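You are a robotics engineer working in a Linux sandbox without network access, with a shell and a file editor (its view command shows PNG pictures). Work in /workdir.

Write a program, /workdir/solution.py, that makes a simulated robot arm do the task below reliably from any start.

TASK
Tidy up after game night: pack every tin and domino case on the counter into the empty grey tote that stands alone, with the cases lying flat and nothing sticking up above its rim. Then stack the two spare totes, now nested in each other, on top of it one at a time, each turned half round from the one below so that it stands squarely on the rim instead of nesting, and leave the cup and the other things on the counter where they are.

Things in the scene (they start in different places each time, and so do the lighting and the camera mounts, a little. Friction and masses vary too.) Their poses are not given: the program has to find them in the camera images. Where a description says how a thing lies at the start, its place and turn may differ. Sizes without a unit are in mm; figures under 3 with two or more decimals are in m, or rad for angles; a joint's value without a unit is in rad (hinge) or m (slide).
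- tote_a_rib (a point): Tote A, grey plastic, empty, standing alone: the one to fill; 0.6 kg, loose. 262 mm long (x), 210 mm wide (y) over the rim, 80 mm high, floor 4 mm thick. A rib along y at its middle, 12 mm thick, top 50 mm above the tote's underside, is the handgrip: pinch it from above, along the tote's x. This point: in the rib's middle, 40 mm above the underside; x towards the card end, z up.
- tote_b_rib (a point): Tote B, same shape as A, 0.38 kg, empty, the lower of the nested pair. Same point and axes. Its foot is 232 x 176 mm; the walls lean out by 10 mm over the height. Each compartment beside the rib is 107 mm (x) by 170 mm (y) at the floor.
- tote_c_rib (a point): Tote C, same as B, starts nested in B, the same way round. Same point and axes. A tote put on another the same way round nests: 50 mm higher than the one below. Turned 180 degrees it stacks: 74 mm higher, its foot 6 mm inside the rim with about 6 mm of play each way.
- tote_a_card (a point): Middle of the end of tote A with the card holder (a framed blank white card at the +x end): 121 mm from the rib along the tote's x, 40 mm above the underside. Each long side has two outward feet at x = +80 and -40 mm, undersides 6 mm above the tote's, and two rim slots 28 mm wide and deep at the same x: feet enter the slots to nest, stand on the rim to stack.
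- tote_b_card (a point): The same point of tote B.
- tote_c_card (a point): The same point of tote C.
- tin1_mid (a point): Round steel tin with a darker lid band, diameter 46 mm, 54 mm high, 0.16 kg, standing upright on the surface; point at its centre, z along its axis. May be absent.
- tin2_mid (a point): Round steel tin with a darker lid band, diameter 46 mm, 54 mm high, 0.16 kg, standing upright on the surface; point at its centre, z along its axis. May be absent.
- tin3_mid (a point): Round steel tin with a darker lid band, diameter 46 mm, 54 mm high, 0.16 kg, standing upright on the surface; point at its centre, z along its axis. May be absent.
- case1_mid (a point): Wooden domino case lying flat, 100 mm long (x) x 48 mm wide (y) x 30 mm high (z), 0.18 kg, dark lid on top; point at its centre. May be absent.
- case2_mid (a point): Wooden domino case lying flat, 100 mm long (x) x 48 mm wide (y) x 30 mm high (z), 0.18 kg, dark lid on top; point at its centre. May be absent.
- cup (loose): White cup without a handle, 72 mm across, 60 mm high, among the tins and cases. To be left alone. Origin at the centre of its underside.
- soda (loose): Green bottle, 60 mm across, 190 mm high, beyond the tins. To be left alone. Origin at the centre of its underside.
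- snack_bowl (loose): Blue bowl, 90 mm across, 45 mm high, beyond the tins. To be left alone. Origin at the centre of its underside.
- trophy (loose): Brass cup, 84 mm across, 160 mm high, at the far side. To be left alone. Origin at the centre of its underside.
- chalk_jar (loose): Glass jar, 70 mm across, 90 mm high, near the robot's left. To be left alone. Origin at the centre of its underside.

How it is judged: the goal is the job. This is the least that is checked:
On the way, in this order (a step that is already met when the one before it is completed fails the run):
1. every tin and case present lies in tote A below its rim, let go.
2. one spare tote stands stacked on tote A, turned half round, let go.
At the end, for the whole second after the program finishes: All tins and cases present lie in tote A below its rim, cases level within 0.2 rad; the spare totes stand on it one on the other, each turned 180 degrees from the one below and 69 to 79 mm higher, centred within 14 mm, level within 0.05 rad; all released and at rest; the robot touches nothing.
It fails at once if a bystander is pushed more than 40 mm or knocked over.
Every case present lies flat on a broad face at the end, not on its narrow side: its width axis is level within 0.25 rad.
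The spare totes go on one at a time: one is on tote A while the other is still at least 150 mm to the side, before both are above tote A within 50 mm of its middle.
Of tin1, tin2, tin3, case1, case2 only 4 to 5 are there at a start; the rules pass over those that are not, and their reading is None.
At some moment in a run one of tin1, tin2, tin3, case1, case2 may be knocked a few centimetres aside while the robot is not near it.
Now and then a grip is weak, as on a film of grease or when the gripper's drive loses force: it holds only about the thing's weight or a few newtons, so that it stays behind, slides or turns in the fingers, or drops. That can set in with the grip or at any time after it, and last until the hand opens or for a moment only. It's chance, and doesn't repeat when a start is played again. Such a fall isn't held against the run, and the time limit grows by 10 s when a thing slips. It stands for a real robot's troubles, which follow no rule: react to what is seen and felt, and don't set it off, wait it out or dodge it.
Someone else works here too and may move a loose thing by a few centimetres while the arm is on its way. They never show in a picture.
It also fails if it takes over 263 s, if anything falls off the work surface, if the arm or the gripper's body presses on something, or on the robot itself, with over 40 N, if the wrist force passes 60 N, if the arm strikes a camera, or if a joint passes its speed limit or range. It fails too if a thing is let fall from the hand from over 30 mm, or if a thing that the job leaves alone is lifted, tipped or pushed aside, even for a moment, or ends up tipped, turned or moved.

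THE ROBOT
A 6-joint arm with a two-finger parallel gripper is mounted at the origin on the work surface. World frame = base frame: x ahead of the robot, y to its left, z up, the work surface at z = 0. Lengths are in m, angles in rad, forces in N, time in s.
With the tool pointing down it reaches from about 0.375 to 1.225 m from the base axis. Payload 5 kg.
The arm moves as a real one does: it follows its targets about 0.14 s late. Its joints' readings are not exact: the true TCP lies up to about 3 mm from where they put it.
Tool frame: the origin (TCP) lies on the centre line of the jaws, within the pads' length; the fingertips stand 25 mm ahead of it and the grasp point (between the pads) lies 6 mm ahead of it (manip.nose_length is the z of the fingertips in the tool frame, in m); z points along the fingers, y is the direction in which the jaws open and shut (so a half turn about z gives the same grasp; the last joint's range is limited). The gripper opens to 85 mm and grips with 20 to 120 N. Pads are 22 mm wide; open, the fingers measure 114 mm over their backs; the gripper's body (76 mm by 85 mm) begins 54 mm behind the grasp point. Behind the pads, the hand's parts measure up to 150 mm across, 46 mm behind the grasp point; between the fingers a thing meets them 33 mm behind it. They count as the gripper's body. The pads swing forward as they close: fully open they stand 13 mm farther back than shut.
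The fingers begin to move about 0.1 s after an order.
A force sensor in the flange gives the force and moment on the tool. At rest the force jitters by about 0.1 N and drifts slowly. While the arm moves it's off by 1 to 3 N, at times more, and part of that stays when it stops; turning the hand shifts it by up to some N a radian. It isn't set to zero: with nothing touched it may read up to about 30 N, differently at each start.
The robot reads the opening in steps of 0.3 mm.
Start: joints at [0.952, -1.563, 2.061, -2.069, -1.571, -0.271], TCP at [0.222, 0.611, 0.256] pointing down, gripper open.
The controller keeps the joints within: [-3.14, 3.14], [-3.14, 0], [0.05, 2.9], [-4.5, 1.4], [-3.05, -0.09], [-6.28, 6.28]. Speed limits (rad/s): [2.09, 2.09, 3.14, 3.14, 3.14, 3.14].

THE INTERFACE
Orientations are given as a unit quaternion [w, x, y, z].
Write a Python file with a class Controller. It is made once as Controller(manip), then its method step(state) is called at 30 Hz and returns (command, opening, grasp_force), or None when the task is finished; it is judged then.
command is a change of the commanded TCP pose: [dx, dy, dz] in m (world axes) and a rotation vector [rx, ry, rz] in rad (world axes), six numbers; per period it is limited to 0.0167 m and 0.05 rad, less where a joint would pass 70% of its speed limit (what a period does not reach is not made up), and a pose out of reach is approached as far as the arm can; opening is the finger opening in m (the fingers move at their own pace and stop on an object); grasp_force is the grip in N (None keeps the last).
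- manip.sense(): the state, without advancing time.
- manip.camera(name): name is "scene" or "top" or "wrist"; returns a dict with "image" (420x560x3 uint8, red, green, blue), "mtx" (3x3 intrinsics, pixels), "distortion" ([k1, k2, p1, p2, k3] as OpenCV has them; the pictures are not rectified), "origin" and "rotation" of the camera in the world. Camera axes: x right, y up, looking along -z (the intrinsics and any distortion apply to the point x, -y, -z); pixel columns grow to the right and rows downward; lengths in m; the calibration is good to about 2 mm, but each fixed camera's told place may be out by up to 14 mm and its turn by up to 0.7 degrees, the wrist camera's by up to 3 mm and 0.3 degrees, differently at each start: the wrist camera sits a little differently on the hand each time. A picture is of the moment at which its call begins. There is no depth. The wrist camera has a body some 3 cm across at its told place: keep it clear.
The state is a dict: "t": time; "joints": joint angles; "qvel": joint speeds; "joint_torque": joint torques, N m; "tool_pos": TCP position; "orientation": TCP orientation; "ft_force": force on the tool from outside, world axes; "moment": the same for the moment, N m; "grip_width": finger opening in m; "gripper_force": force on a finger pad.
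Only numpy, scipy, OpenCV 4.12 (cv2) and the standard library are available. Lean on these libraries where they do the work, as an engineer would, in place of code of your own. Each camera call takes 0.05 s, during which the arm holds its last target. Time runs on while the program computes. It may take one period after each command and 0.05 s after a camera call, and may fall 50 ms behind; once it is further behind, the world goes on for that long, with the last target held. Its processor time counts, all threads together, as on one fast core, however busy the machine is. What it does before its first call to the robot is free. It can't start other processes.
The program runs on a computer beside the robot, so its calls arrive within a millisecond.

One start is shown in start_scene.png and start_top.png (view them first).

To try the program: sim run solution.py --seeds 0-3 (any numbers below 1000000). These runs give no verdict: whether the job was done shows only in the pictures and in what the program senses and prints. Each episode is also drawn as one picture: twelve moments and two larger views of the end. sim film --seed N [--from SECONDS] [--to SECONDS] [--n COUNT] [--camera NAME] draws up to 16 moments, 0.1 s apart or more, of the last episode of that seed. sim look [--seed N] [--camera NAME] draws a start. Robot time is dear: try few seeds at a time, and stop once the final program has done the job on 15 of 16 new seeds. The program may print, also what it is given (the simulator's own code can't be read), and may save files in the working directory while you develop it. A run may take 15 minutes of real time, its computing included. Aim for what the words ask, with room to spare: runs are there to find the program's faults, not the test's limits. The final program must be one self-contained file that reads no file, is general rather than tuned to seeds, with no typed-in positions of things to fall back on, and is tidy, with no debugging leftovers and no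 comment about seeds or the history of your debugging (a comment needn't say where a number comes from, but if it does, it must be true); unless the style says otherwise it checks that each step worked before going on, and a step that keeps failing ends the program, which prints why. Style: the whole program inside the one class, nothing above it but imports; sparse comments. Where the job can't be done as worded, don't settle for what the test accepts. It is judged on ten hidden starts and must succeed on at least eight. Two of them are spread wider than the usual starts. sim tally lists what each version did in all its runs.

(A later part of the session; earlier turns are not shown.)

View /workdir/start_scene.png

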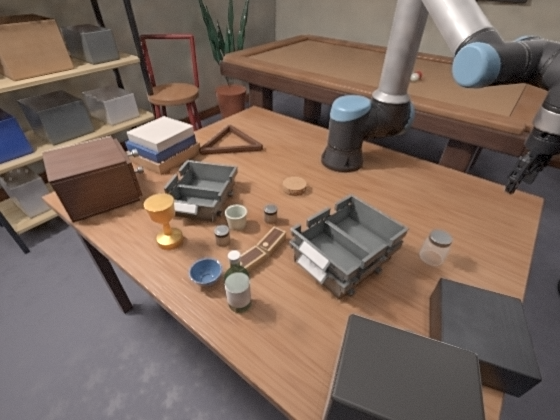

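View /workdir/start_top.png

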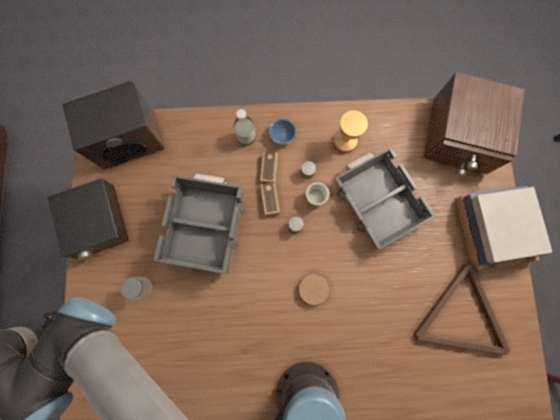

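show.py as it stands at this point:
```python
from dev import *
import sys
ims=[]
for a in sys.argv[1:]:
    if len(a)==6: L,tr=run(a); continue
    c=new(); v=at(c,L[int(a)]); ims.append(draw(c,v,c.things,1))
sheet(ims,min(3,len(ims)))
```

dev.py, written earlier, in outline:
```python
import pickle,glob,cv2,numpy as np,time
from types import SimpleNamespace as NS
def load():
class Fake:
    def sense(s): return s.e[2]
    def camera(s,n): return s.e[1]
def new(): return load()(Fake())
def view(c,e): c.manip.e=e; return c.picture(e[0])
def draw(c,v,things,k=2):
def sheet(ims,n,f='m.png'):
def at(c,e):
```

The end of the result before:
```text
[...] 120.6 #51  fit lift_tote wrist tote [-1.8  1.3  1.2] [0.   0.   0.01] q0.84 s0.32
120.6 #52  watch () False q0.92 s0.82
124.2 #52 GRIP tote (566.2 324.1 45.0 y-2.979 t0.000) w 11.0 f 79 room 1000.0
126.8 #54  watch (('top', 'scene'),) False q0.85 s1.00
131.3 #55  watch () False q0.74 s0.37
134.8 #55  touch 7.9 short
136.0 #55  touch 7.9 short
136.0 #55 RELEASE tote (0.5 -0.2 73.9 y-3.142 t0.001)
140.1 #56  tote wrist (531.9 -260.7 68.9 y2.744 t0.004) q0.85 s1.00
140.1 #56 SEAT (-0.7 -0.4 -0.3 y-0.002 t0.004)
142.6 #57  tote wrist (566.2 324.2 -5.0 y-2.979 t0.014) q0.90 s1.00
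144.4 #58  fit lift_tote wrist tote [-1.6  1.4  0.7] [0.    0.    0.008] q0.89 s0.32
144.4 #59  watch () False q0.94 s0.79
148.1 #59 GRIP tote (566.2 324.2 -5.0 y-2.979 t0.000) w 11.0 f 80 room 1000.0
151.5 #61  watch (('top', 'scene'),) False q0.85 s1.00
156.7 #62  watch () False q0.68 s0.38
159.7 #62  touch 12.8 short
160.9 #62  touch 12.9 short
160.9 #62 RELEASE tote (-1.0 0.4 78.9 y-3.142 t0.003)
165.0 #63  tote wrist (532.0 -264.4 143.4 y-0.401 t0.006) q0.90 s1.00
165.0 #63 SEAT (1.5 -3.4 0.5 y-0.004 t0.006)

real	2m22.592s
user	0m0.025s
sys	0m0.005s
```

View /workdir/pics/film_15_2.png

```bash
cd /workdir; python3 show.py 337893 28 29 42 46 55 56 58 62 63; python3 - <<'E'
from dev import *
L,tr=run('337893')
m=(tr[:,0]>146)&(tr[:,0]<162); print(tr[m][::9].round(3))
E
```

View /workdir/m.png

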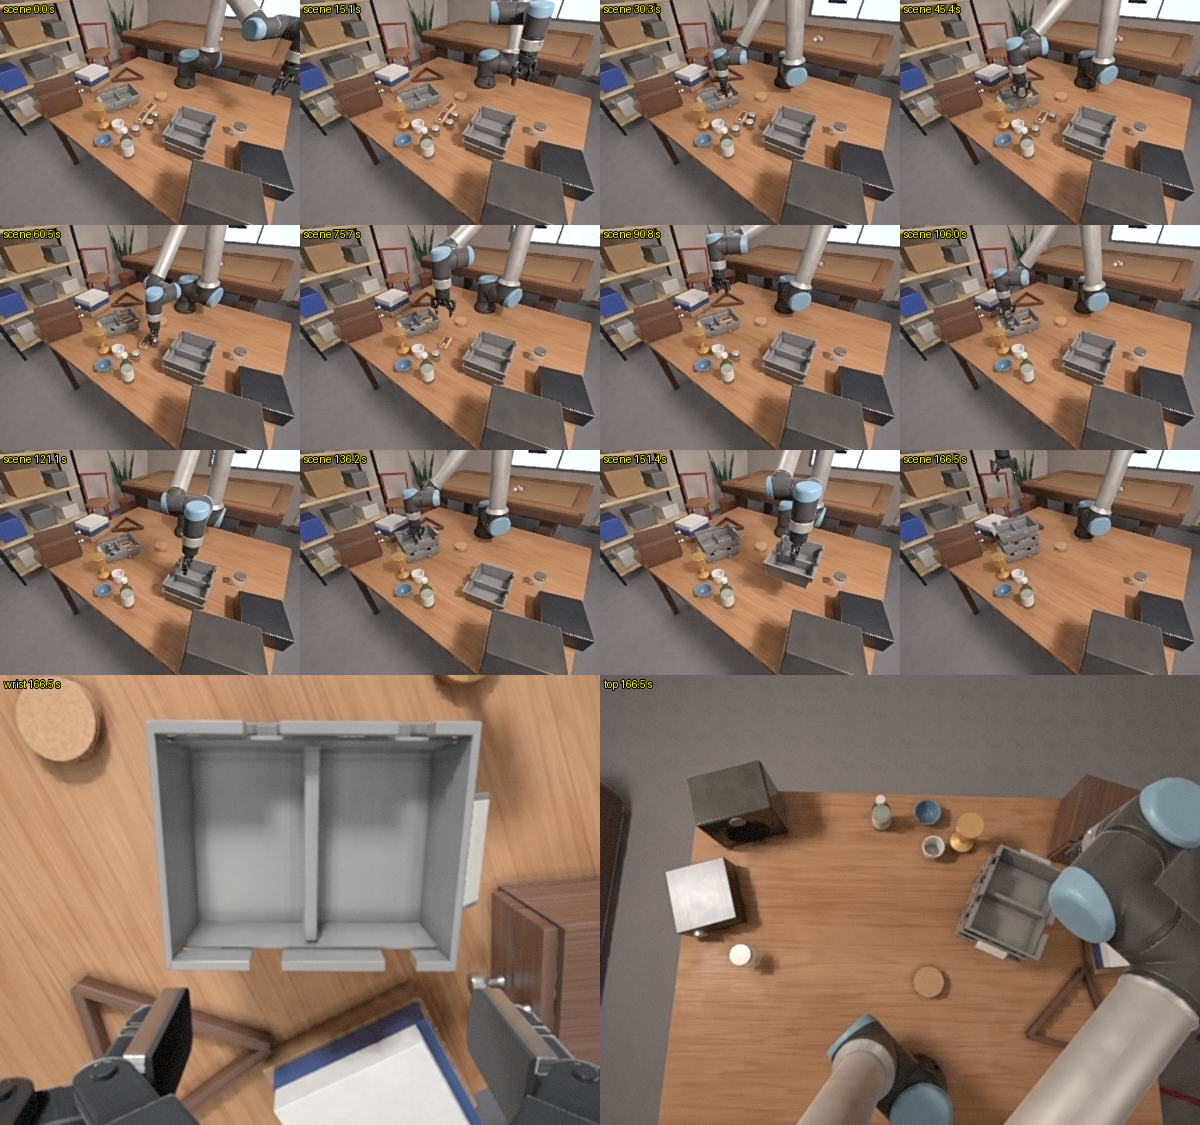

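```text
[[146.008   0.566   0.324   0.074  -3.324  -2.91  -12.937   0.032  -0.21    0.025   0.05    0.      1.658]
 [146.308   0.566   0.324   0.067  -3.276  -2.516 -12.683   0.027  -0.208   0.035   0.05    0.      1.658]
 [146.608   0.566   0.324   0.06   -3.236  -2.527 -13.094   0.027  -0.203   0.037   0.05    0.      1.658]
 [146.908   0.566   0.324   0.052  -3.416  -2.384 -12.421   0.018  -0.216   0.032   0.05    0.      1.658]
 [147.208   0.566   0.324   0.045  -3.239  -2.578 -13.036   0.037  -0.211   0.046   0.05    0.      1.658]
 [147.508   0.566   0.324   0.04   -3.39   -2.7   -13.47    0.038  -0.223   0.041   0.05    0.      1.658]
 [147.808   0.566   0.324   0.04   -3.43   -2.514 -12.983   0.032  -0.217   0.025   0.032   0.      1.658]
 [148.108   0.566   0.324   0.04   -3.385  -2.374 -10.55    0.021  -0.158   0.034   0.011  79.837   1.658]
 [148.408   0.566   0.324   0.045  -3.59   -2.424 -16.354   0.02   -0.237   0.038   0.011  79.11    1.658]
 [148.708   0.566   0.324   0.059  -3.636  -2.884 -15.709   0.025  -0.226   0.049   0.011  79.11    1.658]
 [149.008   0.566   0.324   0.072  -3.748  -1.924 -16.016   0.03   -0.219   0.037   0.011  79.112   1.658]
 [149.308   0.566   0.324   0.076  -3.485  -2.566 -17.059   0.021  -0.213   0.035   0.011  79.107   1.658]
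 [149.608   0.566   0.324   0.104  -2.55   -1.477 -15.307   0.023  -0.232   0.033   0.011  79.109   1.658]
 [149.908   0.566   0.324   0.148  -2.514  -3.185 -17.085   0.02   -0.237   0.042   0.011  79.11    1.658]
 [150.208   0.566   0.324   0.193  -2.438  -1.356 -17.228   0.023  -0.223   0.035   0.011  79.111   1.658]
 [150.508   0.566   0.324   0.224  -4.03   -2.574 -15.993   0.024  -0.218   0.039   0.011  79.113   1.658]
 [150.808   0.566   0.324   0.228  -3.167  -2.914 -16.458   0.025  -0.23    0.04    0.011  82.188   1.658]
 [151.108   0.566   0.324   0.228  -3.08   -2.76  -16.493   0.024  -0.228   0.041   0.011  82.189   1.658]
 [151.408   0.566   0.324   0.228  -3.085  -2.976 -16.49    0.024  -0.221   0.039   0.011  82.189   1.658]
 [151.808   0.566   0.324   0.228  -3.447  -2.433 -16.607   0.116  -0.237   0.038   0.011  82.188   1.657]
 [152.108   0.565   0.296   0.228  -3.403  -1.628 -15.54    0.129  -0.232   0.03    0.011  82.188   1.615]
 [152.408   0.562   0.239   0.228  -3.329  -1.557 -16.988   0.014  -0.211   0.026   0.011  82.188   1.519]
 [152.708   0.558   0.187   0.228  -3.373  -3.678 -16.567   0.038  -0.201   0.018   0.011  82.38    1.272]
 [153.008   0.556   0.146   0.228  -3.762  -1.884 -16.576   0.111  -0.182   0.014   0.011  82.473   0.902]
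 [153.308   0.554   0.105   0.228  -2.039  -4.466 -15.12    0.157  -0.156   0.012   0.011  82.474   0.527]
 [153.608   0.551   0.064   0.228  -1.881  -2.852 -15.667   0.2    -0.114  -0.009   0.011  82.474   0.151]
 [153.908   0.549   0.023   0.228  -3.225  -4.741 -16.99    0.215  -0.047  -0.017   0.011  82.474  -0.225]
 [154.208   0.546  -0.017   0.228  -0.452  -5.013 -16.791   0.235   0.022  -0.037   0.011  82.474  -0.601]
 [154.508   0.544  -0.058   0.228  -0.787  -2.975 -16.485   0.212   0.086  -0.033   0.011  82.474  -0.975]
 [154.808   0.542  -0.099   0.228  -1.447  -4.815 -14.902   0.173   0.135  -0.049   0.011  82.473  -1.347]
 [155.108   0.539  -0.142   0.228  -0.994  -1.834 -15.321   0.22    0.172  -0.037   0.011  82.476  -1.695]
 [155.408   0.536  -0.2     0.228   0.313  -2.682 -15.432   0.121   0.192  -0.044   0.011  82.469  -1.838]
 [155.708   0.533  -0.251   0.228  -1.289  -4.578 -16.423  -0.071   0.185  -0.042   0.011  82.469  -1.912]
 [156.008   0.532  -0.26    0.228  -0.239  -2.853 -16.201   0.107   0.184  -0.038   0.011  82.469  -1.926]
 [156.308   0.532  -0.261   0.228  -0.313  -3.042 -16.255   0.118   0.192  -0.05    0.011  82.469  -1.927]
 [156.608   0.532  -0.261   0.228  -0.396  -2.971 -16.125   0.125   0.184  -0.035   0.011  82.47   -1.927]
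 [156.958   0.532  -0.261   0.228  -0.325  -2.924 -15.771   0.133   0.184  -0.041   0.011  82.47   -1.927]
 [157.258   0.532  -0.261   0.223  -0.247  -2.636 -15.779   0.125   0.176  -0.047   0.011  82.469  -1.927]
 [157.558   0.532  -0.261   0.217  -0.242  -3.782 -15.818   0.132   0.178  -0.051   0.011  82.469  -1.927]
 [157.858   0.532  -0.261   0.211  -0.031  -3.526 -15.974   0.135   0.182  -0.045   0.011  82.469  -1.927]
 [158.158   0.532  -0.261   0.205  -0.18   -3.27  -15.931   0.136   0.192  -0.042   0.011  82.469  -1.927]
 [158.458   0.532  -0.261   0.2    -0.396  -3.56  -16.201   0.124   0.181  -0.053   0.011  82.468  -1.927]
 [158.758   0.532  -0.261   0.198  -0.407  -3.144 -15.652   0.128   0.185  -0.038   0.011  82.469  -1.927]
 [159.058   0.532  -0.261   0.197  -0.214  -3.06  -15.709   0.126   0.187  -0.038   0.011  82.47   -1.927]
 [159.358   0.532  -0.261   0.195   0.033  -3.477 -15.542   0.13    0.185  -0.05    0.011  82.468  -1.927]
 [159.658   0.532  -0.261   0.193  -2.543  -0.941  -1.083   0.239   1.401  -0.12    0.011  84.603  -1.927]
 [159.958   0.532  -0.261   0.194  -0.47   -4.245 -13.344  -0.217   0.569  -0.047   0.011  82.927  -1.927]
 [160.258   0.532  -0.261   0.195  -0.206  -2.934 -16.189   0.134   0.189  -0.044   0.011  82.479  -1.927]
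 [160.558   0.532  -0.261   0.194  -0.437  -3.171 -15.977   0.125   0.192  -0.059   0.011  82.478  -1.927]
 [160.858   0.532  -0.261   0.193  -2.413  -0.479  -0.784   0.407   1.398  -0.138   0.011  84.653  -1.927]
 [161.158   0.533  -0.261   0.193  -0.256  -3.407 -12.622   0.128   0.19   -0.054   0.034   0.     -1.927]
 [161.458   0.533  -0.261   0.193  -0.03   -3.685 -12.678   0.121   0.188  -0.045   0.041   0.     -1.927]
 [161.758   0.532  -0.261   0.196  -0.764  -3.063 -13.212   0.129   0.193  -0.04    0.041   0.     -1.927]]
```

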